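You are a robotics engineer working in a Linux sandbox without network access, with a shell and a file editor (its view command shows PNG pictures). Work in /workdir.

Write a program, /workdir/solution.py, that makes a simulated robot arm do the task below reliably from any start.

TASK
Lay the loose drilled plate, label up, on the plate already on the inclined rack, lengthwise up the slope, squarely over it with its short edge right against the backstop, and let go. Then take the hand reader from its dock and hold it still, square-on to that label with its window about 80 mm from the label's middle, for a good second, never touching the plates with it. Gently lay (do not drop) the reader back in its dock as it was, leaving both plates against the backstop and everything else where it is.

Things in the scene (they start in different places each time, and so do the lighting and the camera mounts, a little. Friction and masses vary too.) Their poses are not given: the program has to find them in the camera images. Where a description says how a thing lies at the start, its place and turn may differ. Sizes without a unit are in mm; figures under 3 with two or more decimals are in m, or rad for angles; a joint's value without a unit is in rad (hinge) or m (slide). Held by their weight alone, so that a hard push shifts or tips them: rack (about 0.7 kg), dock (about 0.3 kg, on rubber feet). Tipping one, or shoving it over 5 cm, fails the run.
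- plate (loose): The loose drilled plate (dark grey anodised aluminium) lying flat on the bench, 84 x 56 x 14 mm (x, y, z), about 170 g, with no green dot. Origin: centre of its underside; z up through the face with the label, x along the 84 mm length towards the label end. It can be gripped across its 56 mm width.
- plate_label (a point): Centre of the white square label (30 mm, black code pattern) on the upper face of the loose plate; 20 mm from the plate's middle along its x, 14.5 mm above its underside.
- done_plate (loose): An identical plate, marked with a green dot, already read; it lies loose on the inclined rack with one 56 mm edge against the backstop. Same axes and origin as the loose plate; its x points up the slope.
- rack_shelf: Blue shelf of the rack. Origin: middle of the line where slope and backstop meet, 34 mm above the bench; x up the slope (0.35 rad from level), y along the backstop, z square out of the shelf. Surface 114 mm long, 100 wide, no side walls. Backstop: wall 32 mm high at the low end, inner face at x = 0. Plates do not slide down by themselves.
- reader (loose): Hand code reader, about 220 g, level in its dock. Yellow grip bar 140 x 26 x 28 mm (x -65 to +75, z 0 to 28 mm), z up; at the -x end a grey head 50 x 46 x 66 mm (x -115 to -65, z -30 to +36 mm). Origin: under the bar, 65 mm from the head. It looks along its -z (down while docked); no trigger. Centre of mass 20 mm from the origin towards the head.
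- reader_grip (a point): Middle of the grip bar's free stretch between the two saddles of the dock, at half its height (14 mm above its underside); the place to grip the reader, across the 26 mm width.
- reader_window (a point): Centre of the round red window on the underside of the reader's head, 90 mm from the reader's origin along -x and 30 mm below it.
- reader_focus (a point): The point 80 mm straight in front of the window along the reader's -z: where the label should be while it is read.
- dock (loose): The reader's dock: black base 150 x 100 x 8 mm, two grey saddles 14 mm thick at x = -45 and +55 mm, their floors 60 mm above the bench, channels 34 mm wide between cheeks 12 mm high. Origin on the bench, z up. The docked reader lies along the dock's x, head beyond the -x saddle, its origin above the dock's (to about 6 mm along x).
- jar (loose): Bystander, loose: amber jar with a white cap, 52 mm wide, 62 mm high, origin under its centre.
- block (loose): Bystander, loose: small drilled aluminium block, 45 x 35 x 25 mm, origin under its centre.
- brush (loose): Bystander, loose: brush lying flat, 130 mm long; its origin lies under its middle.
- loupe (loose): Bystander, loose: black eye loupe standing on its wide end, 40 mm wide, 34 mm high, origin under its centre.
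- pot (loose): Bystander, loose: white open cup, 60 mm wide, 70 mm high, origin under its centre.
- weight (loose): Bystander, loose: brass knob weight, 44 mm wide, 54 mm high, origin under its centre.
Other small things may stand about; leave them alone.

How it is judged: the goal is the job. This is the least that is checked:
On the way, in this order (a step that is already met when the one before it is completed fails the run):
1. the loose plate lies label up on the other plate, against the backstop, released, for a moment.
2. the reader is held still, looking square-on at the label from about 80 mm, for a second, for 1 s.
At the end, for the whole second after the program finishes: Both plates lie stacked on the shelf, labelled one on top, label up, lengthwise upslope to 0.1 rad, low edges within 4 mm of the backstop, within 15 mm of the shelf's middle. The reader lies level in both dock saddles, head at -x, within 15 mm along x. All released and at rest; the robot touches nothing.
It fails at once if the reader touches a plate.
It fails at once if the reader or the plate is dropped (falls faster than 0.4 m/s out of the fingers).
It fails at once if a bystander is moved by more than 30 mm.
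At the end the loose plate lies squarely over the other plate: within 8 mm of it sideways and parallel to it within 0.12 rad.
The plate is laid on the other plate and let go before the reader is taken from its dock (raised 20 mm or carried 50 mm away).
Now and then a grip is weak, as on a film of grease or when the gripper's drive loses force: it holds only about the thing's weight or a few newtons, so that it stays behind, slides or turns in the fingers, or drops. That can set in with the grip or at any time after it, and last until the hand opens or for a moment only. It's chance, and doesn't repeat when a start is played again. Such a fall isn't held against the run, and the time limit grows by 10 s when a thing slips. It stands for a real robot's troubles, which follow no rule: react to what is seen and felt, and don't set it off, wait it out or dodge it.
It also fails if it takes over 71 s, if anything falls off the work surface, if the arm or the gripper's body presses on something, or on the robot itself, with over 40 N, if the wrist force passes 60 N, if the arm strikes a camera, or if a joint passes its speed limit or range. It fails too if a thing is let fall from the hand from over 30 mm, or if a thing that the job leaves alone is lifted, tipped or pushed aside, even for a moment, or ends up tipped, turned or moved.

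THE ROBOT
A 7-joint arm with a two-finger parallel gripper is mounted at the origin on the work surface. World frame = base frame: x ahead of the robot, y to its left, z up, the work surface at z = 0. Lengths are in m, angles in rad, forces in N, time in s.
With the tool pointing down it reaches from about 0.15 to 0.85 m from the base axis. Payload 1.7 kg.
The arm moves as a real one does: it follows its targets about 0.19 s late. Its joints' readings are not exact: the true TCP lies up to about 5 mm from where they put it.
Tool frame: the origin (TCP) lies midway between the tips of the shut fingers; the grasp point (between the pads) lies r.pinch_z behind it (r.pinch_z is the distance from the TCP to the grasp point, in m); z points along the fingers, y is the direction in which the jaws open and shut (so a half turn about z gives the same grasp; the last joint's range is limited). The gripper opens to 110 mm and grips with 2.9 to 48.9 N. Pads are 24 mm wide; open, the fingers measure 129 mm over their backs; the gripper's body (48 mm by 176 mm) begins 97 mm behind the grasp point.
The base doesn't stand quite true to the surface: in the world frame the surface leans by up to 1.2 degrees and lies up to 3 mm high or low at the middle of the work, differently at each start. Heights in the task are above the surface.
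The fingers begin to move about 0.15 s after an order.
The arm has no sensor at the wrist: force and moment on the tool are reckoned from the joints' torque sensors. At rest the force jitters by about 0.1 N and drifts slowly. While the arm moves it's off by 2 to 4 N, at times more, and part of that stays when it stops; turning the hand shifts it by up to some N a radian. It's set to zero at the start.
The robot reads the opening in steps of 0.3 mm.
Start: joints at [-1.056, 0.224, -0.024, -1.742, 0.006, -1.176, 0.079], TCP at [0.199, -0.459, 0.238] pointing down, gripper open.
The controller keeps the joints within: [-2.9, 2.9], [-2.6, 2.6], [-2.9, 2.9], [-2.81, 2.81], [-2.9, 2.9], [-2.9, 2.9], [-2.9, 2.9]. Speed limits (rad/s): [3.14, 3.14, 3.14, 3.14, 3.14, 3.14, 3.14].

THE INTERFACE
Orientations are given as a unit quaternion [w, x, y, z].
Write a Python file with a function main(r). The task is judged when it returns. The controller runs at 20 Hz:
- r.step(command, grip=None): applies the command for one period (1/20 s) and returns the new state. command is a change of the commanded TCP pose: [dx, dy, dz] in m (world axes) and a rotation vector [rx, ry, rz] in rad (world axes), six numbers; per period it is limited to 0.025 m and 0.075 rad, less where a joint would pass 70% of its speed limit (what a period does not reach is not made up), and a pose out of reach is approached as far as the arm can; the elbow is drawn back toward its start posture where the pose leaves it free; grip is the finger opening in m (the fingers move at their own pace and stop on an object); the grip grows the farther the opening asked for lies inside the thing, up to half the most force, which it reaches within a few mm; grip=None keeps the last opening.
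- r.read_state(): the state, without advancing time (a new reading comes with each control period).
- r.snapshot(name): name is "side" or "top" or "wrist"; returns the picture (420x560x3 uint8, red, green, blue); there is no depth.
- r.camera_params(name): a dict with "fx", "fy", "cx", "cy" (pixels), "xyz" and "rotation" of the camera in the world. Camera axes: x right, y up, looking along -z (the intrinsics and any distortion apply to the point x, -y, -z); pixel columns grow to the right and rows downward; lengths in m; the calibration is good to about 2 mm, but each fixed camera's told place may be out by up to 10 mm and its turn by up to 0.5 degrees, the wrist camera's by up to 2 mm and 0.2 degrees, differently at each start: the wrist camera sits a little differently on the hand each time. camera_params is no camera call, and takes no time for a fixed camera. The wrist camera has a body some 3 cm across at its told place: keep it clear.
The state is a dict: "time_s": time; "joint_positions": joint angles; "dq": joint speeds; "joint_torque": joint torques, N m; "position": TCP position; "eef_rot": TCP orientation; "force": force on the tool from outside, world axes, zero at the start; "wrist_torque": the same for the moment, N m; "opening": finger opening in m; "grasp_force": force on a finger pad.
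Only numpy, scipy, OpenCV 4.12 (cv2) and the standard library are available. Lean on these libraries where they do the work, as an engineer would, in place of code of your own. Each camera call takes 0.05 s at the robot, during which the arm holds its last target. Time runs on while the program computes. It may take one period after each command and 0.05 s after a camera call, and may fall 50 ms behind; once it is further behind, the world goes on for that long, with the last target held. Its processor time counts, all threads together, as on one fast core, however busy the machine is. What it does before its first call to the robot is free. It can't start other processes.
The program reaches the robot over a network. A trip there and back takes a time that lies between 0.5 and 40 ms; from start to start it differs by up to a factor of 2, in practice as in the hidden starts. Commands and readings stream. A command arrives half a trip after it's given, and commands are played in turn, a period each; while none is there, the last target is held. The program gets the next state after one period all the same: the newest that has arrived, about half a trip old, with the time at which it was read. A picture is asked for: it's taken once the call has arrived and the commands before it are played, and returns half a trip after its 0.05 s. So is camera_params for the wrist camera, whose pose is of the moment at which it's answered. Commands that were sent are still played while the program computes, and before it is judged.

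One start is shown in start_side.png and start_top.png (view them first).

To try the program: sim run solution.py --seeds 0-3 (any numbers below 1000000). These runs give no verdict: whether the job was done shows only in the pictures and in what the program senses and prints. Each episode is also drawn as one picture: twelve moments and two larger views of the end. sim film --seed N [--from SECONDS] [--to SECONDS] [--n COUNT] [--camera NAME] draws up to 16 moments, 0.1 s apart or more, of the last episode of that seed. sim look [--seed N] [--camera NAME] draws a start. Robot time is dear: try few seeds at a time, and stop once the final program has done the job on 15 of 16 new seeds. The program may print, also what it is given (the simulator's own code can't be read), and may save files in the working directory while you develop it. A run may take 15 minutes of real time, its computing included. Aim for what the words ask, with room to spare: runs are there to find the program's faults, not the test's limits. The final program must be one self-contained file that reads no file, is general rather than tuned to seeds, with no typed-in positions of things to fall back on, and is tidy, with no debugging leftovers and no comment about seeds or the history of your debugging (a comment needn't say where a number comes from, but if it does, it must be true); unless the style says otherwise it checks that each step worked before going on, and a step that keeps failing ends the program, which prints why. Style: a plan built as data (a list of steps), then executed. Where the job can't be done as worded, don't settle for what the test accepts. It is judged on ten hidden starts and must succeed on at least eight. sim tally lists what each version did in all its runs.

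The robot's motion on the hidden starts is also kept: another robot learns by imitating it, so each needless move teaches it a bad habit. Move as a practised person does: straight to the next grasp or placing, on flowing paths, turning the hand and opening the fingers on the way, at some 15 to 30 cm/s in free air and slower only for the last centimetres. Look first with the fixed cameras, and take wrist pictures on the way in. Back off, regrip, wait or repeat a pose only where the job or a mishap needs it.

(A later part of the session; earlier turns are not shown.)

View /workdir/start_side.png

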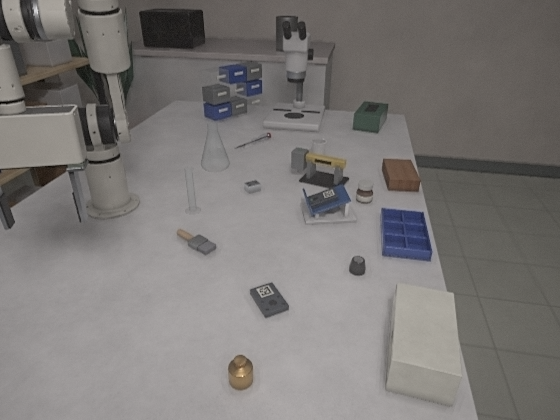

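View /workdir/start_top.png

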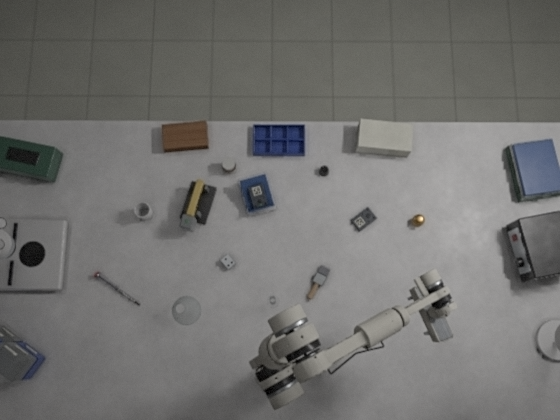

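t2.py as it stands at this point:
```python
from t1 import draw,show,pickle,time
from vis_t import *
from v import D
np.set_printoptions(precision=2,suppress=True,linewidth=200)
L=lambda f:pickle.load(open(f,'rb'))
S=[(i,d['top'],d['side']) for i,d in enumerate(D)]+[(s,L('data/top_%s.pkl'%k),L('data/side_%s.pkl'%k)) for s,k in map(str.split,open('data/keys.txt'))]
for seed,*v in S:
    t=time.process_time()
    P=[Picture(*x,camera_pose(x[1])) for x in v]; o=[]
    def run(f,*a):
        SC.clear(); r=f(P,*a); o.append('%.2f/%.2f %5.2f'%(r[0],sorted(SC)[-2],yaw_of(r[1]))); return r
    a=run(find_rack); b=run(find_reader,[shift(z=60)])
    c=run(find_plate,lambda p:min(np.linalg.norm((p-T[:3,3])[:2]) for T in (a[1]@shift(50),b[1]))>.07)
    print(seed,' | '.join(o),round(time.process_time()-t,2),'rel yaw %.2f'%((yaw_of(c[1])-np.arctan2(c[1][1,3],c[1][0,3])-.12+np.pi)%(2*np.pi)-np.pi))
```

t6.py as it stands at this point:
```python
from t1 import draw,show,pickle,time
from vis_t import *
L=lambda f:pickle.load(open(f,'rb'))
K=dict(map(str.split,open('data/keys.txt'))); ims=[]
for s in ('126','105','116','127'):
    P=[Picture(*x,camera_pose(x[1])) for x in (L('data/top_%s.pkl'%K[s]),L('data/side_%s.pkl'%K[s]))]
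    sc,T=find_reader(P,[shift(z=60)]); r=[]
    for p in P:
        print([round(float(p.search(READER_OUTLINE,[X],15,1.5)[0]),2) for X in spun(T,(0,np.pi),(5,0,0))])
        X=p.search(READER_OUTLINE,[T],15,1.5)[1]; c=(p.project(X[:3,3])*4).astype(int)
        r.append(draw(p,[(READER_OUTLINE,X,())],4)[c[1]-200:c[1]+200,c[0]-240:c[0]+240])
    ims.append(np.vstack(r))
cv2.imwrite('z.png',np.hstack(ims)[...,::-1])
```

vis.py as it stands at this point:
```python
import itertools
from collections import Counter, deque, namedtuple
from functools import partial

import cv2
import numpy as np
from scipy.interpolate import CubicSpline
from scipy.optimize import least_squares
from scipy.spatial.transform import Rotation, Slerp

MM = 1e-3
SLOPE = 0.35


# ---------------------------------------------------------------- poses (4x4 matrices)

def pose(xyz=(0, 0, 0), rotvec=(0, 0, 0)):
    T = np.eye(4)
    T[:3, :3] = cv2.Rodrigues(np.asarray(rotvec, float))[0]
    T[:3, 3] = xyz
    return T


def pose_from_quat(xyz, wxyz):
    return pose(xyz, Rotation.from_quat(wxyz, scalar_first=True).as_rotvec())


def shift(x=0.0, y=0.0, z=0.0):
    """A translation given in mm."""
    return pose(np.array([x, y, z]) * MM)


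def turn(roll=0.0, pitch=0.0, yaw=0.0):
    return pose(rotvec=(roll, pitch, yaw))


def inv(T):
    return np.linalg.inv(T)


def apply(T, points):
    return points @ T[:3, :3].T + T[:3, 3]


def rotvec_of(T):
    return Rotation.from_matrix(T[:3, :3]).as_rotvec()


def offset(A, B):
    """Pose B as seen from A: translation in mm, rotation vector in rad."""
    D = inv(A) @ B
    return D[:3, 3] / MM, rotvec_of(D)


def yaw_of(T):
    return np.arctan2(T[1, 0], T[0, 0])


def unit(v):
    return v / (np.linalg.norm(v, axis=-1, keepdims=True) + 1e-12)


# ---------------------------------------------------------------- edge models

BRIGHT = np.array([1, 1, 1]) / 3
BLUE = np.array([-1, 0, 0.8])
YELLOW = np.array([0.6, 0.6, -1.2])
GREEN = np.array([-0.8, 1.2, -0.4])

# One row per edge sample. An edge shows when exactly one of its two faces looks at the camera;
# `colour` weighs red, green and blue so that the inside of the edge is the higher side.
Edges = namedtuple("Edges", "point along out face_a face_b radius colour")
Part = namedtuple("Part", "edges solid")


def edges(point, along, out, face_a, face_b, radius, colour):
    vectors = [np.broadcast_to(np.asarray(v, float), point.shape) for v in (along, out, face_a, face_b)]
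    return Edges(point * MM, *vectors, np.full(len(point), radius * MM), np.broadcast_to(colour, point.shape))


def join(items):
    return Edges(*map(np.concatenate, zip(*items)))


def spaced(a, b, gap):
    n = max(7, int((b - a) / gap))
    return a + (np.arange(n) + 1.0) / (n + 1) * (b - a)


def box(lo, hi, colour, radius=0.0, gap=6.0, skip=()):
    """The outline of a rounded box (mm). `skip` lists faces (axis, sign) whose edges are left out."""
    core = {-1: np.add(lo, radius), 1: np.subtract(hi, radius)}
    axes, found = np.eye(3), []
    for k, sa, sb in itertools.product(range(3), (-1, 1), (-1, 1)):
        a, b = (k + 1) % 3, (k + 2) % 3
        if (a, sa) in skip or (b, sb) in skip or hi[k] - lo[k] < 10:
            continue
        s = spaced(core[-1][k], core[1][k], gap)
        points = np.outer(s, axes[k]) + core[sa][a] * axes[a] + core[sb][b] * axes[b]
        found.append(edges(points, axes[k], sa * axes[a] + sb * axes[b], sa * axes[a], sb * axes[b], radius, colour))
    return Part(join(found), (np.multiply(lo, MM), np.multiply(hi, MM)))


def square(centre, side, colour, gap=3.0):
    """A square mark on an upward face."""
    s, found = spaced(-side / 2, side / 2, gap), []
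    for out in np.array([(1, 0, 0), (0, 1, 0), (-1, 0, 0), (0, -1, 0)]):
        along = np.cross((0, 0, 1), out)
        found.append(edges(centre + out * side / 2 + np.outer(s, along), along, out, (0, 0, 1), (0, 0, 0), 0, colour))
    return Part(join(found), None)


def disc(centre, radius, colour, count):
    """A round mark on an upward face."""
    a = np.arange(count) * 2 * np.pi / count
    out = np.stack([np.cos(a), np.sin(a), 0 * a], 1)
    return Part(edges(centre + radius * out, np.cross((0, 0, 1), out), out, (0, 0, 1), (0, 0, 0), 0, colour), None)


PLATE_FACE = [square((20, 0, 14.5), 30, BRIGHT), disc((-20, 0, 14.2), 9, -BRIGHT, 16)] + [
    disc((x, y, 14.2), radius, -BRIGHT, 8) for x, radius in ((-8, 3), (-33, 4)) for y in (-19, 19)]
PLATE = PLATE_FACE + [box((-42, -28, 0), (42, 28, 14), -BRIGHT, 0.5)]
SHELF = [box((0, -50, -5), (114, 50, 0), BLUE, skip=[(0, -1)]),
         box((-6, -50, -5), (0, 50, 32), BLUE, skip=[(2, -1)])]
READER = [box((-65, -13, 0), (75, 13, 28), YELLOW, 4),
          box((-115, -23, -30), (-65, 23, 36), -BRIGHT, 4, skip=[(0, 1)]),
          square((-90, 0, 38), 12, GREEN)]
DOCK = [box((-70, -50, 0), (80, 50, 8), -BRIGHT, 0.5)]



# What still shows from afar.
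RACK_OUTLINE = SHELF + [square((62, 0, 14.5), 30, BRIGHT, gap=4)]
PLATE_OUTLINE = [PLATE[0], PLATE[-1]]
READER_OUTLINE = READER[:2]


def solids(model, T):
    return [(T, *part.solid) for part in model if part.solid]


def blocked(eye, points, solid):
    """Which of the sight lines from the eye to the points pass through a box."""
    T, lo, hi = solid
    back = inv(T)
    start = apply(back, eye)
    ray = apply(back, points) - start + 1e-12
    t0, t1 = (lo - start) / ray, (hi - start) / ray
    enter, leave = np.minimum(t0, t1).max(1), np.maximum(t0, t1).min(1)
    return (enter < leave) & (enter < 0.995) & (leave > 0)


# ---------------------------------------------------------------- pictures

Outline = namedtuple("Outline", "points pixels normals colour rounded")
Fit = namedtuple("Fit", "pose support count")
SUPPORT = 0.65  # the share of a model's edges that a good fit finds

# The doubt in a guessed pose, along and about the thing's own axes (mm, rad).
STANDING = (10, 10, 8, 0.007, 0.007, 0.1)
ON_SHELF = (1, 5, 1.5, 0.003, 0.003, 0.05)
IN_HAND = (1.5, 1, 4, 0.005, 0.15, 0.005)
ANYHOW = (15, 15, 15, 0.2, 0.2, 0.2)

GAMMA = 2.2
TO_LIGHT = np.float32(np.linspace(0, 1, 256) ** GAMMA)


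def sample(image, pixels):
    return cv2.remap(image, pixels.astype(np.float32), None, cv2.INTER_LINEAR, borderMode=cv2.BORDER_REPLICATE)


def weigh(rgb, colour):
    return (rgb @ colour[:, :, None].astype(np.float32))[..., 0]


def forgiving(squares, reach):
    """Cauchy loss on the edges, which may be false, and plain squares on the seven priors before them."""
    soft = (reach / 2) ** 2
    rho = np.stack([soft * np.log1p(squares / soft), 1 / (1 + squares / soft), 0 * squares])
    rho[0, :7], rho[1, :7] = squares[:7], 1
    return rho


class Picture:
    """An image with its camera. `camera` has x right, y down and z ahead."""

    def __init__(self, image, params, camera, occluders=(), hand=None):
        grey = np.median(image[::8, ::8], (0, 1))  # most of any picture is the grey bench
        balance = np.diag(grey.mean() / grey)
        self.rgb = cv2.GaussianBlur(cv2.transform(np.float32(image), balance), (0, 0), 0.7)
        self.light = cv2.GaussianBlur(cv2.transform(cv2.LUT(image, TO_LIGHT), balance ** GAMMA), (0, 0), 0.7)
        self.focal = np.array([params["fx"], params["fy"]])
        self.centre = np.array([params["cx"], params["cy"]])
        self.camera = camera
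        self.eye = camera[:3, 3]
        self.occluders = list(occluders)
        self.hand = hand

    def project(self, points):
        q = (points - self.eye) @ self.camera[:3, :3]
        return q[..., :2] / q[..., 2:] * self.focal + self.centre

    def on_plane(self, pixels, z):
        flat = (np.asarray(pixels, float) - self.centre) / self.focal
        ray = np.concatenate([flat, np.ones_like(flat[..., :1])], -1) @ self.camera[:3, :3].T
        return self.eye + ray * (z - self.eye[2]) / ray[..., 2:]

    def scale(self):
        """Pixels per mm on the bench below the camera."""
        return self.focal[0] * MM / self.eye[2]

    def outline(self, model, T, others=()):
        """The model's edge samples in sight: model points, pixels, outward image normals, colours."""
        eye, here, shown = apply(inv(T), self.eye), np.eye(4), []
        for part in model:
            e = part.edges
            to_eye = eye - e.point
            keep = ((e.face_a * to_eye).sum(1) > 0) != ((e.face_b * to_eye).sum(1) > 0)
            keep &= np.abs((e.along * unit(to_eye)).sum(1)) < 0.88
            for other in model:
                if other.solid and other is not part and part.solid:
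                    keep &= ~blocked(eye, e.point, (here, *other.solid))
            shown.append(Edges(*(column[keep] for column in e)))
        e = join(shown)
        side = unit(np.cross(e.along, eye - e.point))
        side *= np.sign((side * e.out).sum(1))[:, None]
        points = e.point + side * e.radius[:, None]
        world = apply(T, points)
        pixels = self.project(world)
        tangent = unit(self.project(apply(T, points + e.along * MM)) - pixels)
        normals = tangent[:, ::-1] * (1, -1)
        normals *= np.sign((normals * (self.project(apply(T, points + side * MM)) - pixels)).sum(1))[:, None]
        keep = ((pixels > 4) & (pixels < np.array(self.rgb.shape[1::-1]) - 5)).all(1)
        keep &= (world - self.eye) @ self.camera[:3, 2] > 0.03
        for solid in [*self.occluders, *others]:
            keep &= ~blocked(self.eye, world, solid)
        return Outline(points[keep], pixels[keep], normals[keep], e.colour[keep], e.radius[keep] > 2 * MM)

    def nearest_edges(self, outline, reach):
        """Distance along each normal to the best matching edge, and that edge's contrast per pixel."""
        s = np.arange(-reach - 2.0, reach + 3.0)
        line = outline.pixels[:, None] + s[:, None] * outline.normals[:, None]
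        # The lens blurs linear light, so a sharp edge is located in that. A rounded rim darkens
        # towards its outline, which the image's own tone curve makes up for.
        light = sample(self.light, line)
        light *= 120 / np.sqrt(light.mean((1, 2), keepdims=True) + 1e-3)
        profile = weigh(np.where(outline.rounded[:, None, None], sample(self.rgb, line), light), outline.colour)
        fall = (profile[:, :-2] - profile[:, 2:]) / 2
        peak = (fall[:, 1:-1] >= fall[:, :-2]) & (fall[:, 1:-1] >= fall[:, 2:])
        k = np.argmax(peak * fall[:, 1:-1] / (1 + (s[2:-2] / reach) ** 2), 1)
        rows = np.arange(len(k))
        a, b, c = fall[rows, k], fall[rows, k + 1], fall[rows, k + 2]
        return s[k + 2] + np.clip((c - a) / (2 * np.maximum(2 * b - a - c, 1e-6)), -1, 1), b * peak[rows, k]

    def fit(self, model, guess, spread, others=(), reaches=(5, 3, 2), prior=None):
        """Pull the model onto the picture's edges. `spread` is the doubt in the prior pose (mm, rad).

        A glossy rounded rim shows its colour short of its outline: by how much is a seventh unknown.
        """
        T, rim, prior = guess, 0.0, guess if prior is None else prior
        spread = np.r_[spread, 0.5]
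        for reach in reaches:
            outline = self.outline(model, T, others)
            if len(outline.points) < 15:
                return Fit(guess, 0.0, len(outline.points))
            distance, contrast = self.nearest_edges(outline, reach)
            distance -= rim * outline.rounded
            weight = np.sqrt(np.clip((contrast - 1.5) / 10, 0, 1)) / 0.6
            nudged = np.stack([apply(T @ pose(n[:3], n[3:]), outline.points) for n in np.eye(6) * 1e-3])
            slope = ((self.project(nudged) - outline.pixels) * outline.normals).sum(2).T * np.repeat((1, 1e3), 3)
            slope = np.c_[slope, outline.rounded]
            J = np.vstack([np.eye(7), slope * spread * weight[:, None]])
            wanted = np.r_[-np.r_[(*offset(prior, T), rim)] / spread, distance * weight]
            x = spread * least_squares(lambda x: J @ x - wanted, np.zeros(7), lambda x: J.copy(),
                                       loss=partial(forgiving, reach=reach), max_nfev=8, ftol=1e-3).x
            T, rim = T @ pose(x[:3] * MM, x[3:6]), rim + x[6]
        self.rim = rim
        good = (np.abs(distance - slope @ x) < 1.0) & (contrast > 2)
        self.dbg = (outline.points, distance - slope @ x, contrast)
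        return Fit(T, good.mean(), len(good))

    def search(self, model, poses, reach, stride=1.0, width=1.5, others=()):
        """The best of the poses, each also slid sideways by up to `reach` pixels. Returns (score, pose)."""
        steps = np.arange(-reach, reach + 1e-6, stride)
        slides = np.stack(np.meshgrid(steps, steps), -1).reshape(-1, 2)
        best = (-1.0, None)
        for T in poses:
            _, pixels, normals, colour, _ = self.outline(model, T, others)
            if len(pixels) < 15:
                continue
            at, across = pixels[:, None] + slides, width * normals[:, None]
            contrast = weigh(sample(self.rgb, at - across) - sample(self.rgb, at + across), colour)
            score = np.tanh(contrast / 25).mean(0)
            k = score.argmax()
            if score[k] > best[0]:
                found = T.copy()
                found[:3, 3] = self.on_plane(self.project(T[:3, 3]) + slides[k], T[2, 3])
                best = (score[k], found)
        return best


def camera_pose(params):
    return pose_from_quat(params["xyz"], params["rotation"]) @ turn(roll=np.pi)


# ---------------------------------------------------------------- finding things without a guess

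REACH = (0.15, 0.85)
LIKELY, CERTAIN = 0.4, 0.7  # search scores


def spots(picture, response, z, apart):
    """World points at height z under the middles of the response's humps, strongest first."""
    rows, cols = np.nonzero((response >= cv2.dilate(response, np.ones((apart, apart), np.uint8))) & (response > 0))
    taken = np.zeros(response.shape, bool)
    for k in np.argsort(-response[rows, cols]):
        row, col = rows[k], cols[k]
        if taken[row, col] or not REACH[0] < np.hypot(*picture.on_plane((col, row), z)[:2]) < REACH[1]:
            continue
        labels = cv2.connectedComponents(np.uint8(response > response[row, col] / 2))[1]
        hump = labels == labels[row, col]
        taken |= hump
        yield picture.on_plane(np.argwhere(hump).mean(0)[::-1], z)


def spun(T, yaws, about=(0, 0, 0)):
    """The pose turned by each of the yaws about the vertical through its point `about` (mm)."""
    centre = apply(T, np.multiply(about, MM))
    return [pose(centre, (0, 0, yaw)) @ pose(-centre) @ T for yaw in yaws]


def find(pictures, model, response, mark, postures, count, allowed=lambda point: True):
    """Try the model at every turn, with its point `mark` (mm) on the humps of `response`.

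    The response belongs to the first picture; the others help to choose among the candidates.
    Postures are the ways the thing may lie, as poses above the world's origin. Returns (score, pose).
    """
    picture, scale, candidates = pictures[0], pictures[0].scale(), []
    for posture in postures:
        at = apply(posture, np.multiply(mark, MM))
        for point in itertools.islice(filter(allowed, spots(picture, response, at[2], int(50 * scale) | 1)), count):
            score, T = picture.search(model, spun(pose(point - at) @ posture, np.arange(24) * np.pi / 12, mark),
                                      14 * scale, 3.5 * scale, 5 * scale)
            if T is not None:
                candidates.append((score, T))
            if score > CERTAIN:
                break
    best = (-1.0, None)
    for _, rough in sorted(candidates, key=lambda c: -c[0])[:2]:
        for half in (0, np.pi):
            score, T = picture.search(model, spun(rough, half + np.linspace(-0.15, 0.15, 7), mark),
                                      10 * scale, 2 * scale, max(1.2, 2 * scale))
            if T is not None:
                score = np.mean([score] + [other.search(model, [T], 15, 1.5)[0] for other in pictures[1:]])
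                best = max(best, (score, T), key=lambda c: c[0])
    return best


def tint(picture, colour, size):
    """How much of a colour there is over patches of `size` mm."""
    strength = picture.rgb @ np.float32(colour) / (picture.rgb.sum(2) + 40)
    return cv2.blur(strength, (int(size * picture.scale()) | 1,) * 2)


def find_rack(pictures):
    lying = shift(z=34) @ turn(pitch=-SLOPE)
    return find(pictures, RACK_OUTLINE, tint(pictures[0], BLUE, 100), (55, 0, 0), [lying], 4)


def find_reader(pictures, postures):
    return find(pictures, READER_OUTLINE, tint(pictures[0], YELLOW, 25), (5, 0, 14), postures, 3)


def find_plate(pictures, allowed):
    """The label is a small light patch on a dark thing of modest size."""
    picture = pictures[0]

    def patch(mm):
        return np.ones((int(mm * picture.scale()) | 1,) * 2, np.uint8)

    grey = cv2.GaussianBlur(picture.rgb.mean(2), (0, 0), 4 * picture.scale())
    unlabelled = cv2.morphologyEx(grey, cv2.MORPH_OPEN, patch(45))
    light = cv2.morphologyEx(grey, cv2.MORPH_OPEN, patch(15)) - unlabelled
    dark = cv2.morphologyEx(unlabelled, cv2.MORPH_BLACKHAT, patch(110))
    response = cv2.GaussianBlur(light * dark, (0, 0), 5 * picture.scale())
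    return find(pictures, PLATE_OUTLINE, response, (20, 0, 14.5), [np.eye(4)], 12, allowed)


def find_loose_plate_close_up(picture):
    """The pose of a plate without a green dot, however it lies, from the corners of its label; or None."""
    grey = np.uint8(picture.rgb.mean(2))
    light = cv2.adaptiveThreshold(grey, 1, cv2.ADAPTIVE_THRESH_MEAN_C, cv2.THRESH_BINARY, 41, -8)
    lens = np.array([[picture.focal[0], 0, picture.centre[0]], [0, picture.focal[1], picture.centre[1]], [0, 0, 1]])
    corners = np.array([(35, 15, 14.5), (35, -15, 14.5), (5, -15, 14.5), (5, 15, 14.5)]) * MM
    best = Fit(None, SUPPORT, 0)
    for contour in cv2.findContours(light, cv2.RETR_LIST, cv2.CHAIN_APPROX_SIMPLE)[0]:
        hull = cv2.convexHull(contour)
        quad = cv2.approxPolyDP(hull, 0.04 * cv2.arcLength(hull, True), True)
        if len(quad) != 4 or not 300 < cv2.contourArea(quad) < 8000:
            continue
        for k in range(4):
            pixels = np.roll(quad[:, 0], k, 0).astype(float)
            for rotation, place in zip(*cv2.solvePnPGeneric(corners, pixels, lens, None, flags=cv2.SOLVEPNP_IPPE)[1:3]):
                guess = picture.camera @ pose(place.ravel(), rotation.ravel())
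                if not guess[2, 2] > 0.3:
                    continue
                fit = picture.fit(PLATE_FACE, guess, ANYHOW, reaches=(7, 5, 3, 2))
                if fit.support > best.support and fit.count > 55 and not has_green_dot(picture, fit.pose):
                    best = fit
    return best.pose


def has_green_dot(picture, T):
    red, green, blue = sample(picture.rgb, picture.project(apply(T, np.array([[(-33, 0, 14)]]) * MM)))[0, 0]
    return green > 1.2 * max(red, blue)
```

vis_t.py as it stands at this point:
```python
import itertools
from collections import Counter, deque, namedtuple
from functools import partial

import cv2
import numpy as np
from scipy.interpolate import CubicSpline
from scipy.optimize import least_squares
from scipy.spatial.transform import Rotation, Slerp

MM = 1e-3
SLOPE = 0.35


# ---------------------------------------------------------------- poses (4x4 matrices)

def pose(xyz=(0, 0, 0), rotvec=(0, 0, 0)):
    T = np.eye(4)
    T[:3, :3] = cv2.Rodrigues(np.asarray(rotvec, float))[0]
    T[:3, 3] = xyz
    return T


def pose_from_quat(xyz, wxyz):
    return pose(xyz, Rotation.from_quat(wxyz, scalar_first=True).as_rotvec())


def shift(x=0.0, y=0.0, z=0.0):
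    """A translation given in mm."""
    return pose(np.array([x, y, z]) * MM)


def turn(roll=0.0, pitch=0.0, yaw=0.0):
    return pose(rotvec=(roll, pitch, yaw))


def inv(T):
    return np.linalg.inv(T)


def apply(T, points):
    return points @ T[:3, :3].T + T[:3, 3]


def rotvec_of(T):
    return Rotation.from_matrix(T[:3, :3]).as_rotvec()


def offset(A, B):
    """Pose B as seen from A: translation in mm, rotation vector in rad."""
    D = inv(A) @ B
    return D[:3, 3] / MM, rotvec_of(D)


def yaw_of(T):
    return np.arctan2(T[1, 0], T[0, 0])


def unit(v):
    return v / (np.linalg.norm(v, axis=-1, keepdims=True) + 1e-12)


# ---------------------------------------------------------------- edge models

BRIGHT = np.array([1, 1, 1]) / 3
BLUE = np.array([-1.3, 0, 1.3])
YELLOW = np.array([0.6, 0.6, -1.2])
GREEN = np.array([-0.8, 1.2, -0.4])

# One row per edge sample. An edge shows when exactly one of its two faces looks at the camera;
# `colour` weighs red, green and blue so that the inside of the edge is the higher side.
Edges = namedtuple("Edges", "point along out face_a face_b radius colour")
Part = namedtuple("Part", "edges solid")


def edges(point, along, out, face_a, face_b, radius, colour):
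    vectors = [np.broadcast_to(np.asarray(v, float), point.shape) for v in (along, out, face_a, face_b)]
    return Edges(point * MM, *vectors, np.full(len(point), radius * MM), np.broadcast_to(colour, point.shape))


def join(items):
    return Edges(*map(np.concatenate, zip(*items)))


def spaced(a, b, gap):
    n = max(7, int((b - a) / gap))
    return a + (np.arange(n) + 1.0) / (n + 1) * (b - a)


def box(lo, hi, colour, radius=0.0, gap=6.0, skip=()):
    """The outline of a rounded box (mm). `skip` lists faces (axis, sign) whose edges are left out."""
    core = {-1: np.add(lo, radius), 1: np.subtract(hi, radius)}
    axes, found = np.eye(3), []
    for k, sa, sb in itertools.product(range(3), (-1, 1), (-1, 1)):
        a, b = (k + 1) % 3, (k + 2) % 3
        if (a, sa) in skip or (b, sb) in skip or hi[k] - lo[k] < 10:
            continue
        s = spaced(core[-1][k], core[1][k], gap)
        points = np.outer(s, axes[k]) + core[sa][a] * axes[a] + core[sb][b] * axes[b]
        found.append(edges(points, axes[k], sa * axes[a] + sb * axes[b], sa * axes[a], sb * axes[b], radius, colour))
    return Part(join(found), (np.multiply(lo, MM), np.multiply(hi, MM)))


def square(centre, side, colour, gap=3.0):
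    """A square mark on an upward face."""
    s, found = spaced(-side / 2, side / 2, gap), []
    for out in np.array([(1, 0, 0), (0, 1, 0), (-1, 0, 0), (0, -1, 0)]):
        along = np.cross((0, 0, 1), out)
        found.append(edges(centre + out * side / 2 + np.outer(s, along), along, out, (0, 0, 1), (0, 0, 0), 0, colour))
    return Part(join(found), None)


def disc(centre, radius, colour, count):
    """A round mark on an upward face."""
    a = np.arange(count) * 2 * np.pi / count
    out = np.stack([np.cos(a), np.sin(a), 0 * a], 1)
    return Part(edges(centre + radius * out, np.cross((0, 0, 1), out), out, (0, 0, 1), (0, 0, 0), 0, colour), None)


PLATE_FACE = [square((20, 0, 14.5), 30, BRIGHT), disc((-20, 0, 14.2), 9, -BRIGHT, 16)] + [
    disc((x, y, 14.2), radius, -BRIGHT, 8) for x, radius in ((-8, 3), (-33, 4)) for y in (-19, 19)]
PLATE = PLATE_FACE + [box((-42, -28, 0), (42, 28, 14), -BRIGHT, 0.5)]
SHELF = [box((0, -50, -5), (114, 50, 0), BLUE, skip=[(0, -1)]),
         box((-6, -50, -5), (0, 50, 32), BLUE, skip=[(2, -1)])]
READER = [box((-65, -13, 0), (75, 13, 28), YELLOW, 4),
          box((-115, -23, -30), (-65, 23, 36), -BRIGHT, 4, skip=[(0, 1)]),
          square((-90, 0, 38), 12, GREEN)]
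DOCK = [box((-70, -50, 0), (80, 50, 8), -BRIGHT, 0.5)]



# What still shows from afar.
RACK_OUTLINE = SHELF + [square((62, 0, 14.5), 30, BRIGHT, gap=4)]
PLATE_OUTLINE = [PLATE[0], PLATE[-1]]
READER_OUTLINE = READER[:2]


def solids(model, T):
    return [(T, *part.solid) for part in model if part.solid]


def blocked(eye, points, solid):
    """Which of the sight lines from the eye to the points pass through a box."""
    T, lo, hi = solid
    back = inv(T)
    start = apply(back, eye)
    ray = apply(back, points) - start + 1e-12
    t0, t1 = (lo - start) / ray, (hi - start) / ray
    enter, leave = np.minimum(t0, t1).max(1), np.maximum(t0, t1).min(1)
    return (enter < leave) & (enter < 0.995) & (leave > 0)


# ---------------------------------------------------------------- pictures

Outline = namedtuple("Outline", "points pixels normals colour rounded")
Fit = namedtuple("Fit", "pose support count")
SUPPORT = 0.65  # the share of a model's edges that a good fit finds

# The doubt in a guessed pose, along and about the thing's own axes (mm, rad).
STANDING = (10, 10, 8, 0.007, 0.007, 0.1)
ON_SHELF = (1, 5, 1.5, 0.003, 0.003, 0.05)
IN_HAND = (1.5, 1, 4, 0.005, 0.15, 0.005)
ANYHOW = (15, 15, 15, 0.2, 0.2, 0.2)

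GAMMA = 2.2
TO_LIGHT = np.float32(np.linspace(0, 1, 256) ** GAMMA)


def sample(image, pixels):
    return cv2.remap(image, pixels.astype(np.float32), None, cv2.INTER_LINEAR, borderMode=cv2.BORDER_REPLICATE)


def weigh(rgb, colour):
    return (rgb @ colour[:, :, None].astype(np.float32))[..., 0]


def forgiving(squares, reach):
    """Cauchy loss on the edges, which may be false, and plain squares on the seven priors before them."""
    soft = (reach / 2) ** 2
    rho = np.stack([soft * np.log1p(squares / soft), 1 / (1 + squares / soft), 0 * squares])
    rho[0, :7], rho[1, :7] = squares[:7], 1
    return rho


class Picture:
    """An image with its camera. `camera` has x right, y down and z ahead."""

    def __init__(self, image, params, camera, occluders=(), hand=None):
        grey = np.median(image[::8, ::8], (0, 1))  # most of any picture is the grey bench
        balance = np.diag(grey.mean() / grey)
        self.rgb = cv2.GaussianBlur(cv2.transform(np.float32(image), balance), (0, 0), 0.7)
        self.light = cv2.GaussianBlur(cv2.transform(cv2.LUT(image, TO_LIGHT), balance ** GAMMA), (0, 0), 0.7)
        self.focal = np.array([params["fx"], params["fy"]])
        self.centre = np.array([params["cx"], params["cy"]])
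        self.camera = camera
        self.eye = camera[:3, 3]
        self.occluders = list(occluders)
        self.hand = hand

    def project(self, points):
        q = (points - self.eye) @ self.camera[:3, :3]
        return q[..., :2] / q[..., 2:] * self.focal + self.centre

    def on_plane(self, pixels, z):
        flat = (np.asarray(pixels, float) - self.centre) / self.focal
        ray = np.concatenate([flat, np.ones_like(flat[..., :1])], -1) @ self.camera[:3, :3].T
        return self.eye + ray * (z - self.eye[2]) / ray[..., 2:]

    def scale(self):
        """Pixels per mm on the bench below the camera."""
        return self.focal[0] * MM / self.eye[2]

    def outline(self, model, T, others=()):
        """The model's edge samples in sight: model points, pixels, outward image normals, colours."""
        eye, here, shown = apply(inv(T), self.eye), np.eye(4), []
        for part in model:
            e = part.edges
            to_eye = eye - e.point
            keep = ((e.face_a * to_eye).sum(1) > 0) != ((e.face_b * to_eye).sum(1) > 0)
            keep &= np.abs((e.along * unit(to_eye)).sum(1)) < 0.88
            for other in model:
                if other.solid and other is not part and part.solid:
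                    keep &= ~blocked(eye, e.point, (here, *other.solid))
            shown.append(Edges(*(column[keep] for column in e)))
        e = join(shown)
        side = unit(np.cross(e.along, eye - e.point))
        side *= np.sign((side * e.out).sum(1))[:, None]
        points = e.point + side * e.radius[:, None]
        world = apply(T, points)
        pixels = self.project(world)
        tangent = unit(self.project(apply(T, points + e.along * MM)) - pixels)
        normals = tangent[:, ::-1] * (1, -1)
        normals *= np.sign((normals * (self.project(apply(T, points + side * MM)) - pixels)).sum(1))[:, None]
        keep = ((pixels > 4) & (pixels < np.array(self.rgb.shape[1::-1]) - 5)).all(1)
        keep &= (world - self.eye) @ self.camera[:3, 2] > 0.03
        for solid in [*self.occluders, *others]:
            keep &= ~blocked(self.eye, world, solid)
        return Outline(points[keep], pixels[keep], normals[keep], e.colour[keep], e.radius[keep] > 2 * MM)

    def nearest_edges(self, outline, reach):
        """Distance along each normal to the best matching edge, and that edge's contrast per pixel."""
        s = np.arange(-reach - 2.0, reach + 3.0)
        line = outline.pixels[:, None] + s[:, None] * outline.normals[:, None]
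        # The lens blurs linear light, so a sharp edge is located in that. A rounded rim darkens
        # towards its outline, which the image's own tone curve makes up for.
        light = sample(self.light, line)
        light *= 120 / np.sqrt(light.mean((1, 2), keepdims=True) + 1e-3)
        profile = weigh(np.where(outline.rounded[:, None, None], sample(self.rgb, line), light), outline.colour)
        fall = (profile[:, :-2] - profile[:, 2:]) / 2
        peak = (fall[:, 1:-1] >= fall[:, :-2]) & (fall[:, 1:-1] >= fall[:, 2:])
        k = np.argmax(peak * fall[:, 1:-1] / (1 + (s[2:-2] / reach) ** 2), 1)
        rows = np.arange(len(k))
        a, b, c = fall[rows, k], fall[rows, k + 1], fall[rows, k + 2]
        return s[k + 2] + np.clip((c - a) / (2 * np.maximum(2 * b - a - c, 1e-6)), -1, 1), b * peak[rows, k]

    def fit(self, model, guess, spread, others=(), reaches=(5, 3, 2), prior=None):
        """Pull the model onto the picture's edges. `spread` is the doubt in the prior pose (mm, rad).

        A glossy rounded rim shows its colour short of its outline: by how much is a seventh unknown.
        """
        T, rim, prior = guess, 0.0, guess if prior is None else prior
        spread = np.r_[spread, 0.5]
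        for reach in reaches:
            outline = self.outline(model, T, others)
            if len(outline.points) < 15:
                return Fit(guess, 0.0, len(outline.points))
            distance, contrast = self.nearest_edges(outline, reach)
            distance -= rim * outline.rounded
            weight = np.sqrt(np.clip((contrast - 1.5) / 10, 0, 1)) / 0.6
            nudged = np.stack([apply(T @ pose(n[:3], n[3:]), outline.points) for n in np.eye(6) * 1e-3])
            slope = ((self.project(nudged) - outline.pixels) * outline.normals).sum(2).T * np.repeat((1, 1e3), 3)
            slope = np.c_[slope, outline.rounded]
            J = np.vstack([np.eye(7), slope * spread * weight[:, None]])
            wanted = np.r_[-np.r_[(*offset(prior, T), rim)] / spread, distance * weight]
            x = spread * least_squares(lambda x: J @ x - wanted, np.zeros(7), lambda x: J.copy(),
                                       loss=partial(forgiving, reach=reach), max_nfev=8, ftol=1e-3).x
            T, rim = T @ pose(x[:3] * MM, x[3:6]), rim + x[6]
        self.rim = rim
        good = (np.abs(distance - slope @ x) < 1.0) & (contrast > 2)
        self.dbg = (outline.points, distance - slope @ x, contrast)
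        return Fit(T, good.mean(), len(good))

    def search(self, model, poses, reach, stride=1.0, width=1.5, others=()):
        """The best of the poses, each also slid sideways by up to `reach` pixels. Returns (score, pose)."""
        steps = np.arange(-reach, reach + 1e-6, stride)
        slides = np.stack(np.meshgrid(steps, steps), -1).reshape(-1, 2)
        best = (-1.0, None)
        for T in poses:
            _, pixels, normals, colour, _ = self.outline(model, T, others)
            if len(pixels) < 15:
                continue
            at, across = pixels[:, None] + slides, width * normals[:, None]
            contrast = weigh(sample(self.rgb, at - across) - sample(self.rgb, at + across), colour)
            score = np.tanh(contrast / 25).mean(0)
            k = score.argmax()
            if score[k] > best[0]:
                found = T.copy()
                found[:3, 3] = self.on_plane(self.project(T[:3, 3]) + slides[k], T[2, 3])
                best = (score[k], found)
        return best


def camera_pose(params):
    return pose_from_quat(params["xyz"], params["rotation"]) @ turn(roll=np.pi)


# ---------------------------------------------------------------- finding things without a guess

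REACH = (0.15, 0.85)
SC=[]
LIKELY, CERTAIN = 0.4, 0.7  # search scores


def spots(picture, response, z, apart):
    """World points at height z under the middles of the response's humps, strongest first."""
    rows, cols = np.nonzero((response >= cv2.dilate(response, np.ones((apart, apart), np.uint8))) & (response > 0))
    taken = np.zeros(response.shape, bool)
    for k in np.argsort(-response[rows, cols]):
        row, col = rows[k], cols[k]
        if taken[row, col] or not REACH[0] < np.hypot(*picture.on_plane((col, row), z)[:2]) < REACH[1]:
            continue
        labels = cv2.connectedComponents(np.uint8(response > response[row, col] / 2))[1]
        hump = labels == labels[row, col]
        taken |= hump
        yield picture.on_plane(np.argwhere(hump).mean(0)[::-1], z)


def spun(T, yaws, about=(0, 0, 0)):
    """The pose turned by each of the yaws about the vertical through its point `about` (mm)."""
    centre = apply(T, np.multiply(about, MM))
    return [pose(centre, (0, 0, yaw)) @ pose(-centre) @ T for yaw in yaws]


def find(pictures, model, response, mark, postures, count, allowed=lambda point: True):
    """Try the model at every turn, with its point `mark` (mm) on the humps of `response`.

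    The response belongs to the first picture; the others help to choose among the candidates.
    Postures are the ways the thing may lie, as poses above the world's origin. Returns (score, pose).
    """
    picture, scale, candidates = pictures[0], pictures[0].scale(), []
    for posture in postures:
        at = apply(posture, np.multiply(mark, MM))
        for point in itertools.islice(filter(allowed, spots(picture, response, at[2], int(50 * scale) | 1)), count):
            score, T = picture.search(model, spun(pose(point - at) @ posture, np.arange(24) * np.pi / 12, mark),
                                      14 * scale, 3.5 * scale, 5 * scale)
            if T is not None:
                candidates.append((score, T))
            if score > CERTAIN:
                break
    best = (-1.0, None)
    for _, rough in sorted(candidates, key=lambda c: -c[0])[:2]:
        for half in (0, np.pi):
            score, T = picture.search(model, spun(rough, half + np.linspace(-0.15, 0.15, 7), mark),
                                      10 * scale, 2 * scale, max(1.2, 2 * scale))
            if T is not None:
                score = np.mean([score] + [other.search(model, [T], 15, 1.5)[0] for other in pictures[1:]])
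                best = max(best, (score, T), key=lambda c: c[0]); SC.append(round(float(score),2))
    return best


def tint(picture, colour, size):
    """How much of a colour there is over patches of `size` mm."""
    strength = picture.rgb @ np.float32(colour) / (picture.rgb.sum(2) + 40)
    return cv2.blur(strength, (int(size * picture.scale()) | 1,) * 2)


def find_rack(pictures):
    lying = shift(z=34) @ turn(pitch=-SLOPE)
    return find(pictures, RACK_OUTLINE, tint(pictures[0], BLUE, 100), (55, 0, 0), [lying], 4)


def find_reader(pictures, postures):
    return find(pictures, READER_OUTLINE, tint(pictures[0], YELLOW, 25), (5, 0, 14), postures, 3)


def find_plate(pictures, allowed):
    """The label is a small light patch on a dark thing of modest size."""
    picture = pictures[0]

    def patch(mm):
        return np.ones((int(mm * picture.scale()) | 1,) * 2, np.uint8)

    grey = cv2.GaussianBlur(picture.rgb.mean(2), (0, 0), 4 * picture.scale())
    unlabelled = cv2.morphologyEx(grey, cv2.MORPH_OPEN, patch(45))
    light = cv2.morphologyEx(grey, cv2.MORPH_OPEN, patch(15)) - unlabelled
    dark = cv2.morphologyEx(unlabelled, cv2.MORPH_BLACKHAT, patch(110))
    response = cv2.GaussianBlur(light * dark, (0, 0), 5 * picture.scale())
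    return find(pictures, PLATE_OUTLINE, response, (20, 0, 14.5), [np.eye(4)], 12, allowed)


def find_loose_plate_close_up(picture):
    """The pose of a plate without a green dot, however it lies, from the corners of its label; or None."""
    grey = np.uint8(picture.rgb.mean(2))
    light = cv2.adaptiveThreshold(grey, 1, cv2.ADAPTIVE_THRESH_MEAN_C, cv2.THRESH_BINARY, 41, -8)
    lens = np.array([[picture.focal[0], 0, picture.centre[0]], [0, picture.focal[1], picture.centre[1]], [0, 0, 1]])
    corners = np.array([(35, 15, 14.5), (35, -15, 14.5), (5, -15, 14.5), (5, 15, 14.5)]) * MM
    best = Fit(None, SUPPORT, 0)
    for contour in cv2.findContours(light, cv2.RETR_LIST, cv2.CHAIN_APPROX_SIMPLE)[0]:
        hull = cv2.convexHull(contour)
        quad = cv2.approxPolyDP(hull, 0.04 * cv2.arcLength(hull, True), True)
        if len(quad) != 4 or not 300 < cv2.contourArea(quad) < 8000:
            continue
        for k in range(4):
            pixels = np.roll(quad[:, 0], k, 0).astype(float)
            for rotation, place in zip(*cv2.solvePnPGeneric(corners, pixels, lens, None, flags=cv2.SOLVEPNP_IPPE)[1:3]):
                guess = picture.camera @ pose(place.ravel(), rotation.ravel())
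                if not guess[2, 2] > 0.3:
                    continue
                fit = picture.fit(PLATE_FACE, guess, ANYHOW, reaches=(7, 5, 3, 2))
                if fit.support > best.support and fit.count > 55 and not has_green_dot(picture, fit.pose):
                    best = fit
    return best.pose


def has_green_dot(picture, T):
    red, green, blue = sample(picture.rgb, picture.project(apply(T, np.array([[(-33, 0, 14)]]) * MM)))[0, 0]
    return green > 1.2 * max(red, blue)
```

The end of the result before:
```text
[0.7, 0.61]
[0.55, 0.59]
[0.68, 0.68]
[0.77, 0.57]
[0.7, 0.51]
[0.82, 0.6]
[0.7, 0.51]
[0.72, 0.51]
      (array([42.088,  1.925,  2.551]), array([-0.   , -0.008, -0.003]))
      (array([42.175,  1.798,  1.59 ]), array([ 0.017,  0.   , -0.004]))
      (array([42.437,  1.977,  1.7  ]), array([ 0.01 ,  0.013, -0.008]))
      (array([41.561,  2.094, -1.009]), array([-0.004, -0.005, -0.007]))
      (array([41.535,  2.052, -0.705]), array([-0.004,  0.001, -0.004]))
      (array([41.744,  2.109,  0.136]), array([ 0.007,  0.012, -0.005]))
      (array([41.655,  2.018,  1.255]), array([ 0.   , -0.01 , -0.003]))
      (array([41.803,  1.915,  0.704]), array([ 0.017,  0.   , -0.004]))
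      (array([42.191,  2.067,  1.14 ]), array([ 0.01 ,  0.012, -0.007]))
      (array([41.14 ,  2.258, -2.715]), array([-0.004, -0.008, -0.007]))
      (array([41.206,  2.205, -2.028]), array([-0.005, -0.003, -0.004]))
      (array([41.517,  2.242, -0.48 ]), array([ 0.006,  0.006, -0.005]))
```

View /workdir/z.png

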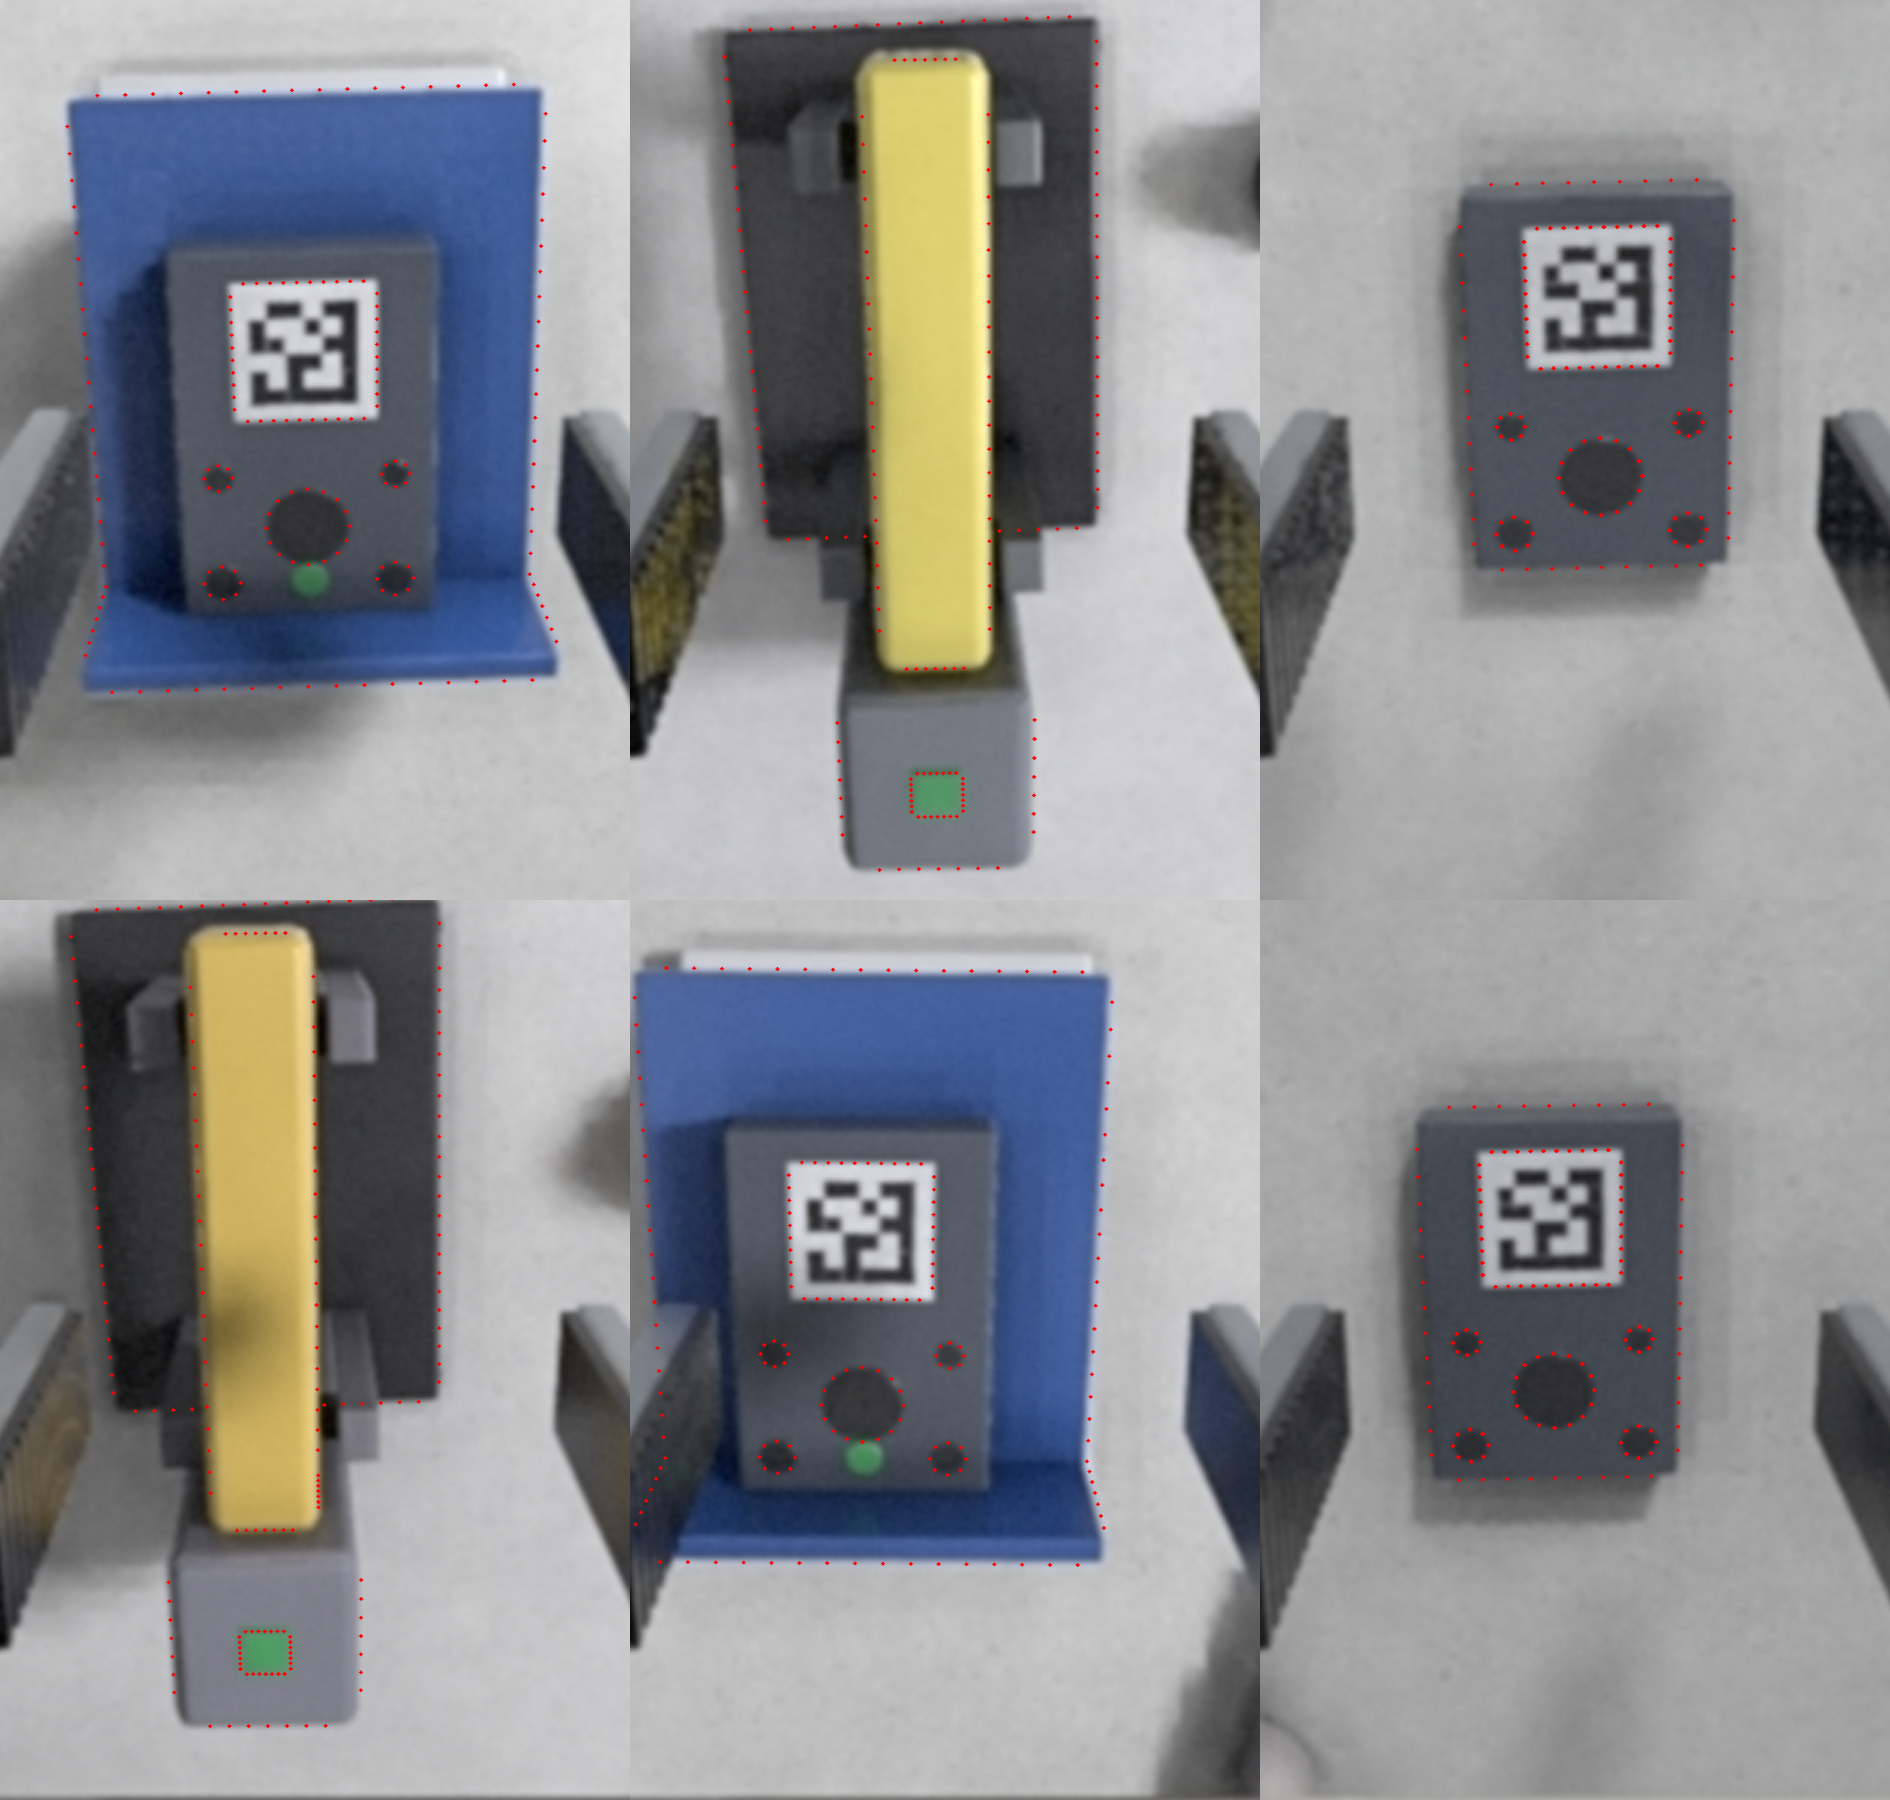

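```bash
cd /workdir; python3 - <<'E'
def rep(s,a,b):
    assert a in s,a
    return s.replace(a,b)
s=open('vis.py').read()
s=rep(s,"BLUE = np.array([-1, 0, 0.8])","BLUE = np.array([-1.3, 0, 1.3])\nDARK_BLUE = np.array([-1, 0, 0.75])")
a=s.index("SHELF = ["); b=s.index("READER = [")
s=s[:a]+"SHELF = shelf(DARK_BLUE)\n"+s[b:]
s=rep(s,"PLATE_FACE = [",'''def shelf(colour):
    return [box((0, -50, -5), (114, 50, 0), colour, skip=[(0, -1)]),
            box((-6, -50, -5), (0, 50, 32), colour, skip=[(2, -1)])]


PLATE_FACE = [''')
s=rep(s,"RACK_OUTLINE = SHELF +","RACK_OUTLINE = shelf(BLUE) +")
s=rep(s,"READER_OUTLINE = READER[:2]","READER_OUTLINE = [READER[0], box((-115, -23, -30), (-65, 23, 36), -BRIGHT, 4, gap=3, skip=[(0, 1)]), READER[2]]")
s=rep(s,"GREEN = np.array([-0.8, 1.2, -0.4])","GREEN = np.array([-1.4, 2.0, -0.6])")
open('vis.py','w').write(s)
s=rep(s,"best = max(best, (score, T), key=lambda c: c[0])","best = max(best, (score, T), key=lambda c: c[0]); SC.append(round(float(score),2))")
open('vis_t.py','w').write(s+"\nSC=[]\n")
E
OMP_NUM_THREADS=1 python3 t2.py | cut -d'|' -f2 | paste - - - - ; python3 t6.py
```

View /workdir/z.png

```text
 0.52/0.32  0.11 	 0.72/0.34 -0.05 	 0.57/0.37 -0.41 	 0.63/0.36 -0.31 
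 0.60/0.34 -0.26 	 0.60/0.35 -0.42 	 0.57/0.34 -0.21 	 0.62/0.36  0.16 
 0.66/0.35 -0.05 	 0.55/0.32  0.26 	 0.56/0.34  0.21 	 0.69/0.39 -0.26 
 0.57/0.35  0.26 	 0.59/0.36 -0.10 	 0.63/0.35  0.05 	 0.58/0.36  0.00 
 0.58/0.37 -0.10 	 0.59/0.42  0.00 	 0.56/0.36 -0.26 	 0.62/0.40  0.31 
 0.58/0.36  0.21 	 0.65/0.36 -0.05 	 0.55/0.36  0.05 	 0.57/0.36  0.36 
 0.67/0.37 -0.16 	 0.59/0.38 -0.26 	 0.53/0.38 -0.15 	 0.58/0.34 -0.10 
 0.61/0.30  0.05 	 0.67/0.39 -0.10 	 0.64/0.35  0.31 	 0.61/0.33 -0.36 
 0.56/0.41 -0.11 	 0.65/0.34 -0.10 	 0.54/0.31 -0.36 	 0.62/0.40 -0.16 
 0.60/0.41  0.05 	 0.57/0.37  0.21 	 0.46/0.38  0.31 	 0.58/0.33  0.21 
[0.55, 0.39]
[0.44, 0.41]
[0.51, 0.47]
[0.72, 0.39]
[0.53, 0.27]
[0.75, 0.44]
[0.53, 0.34]
[0.69, 0.36]
```

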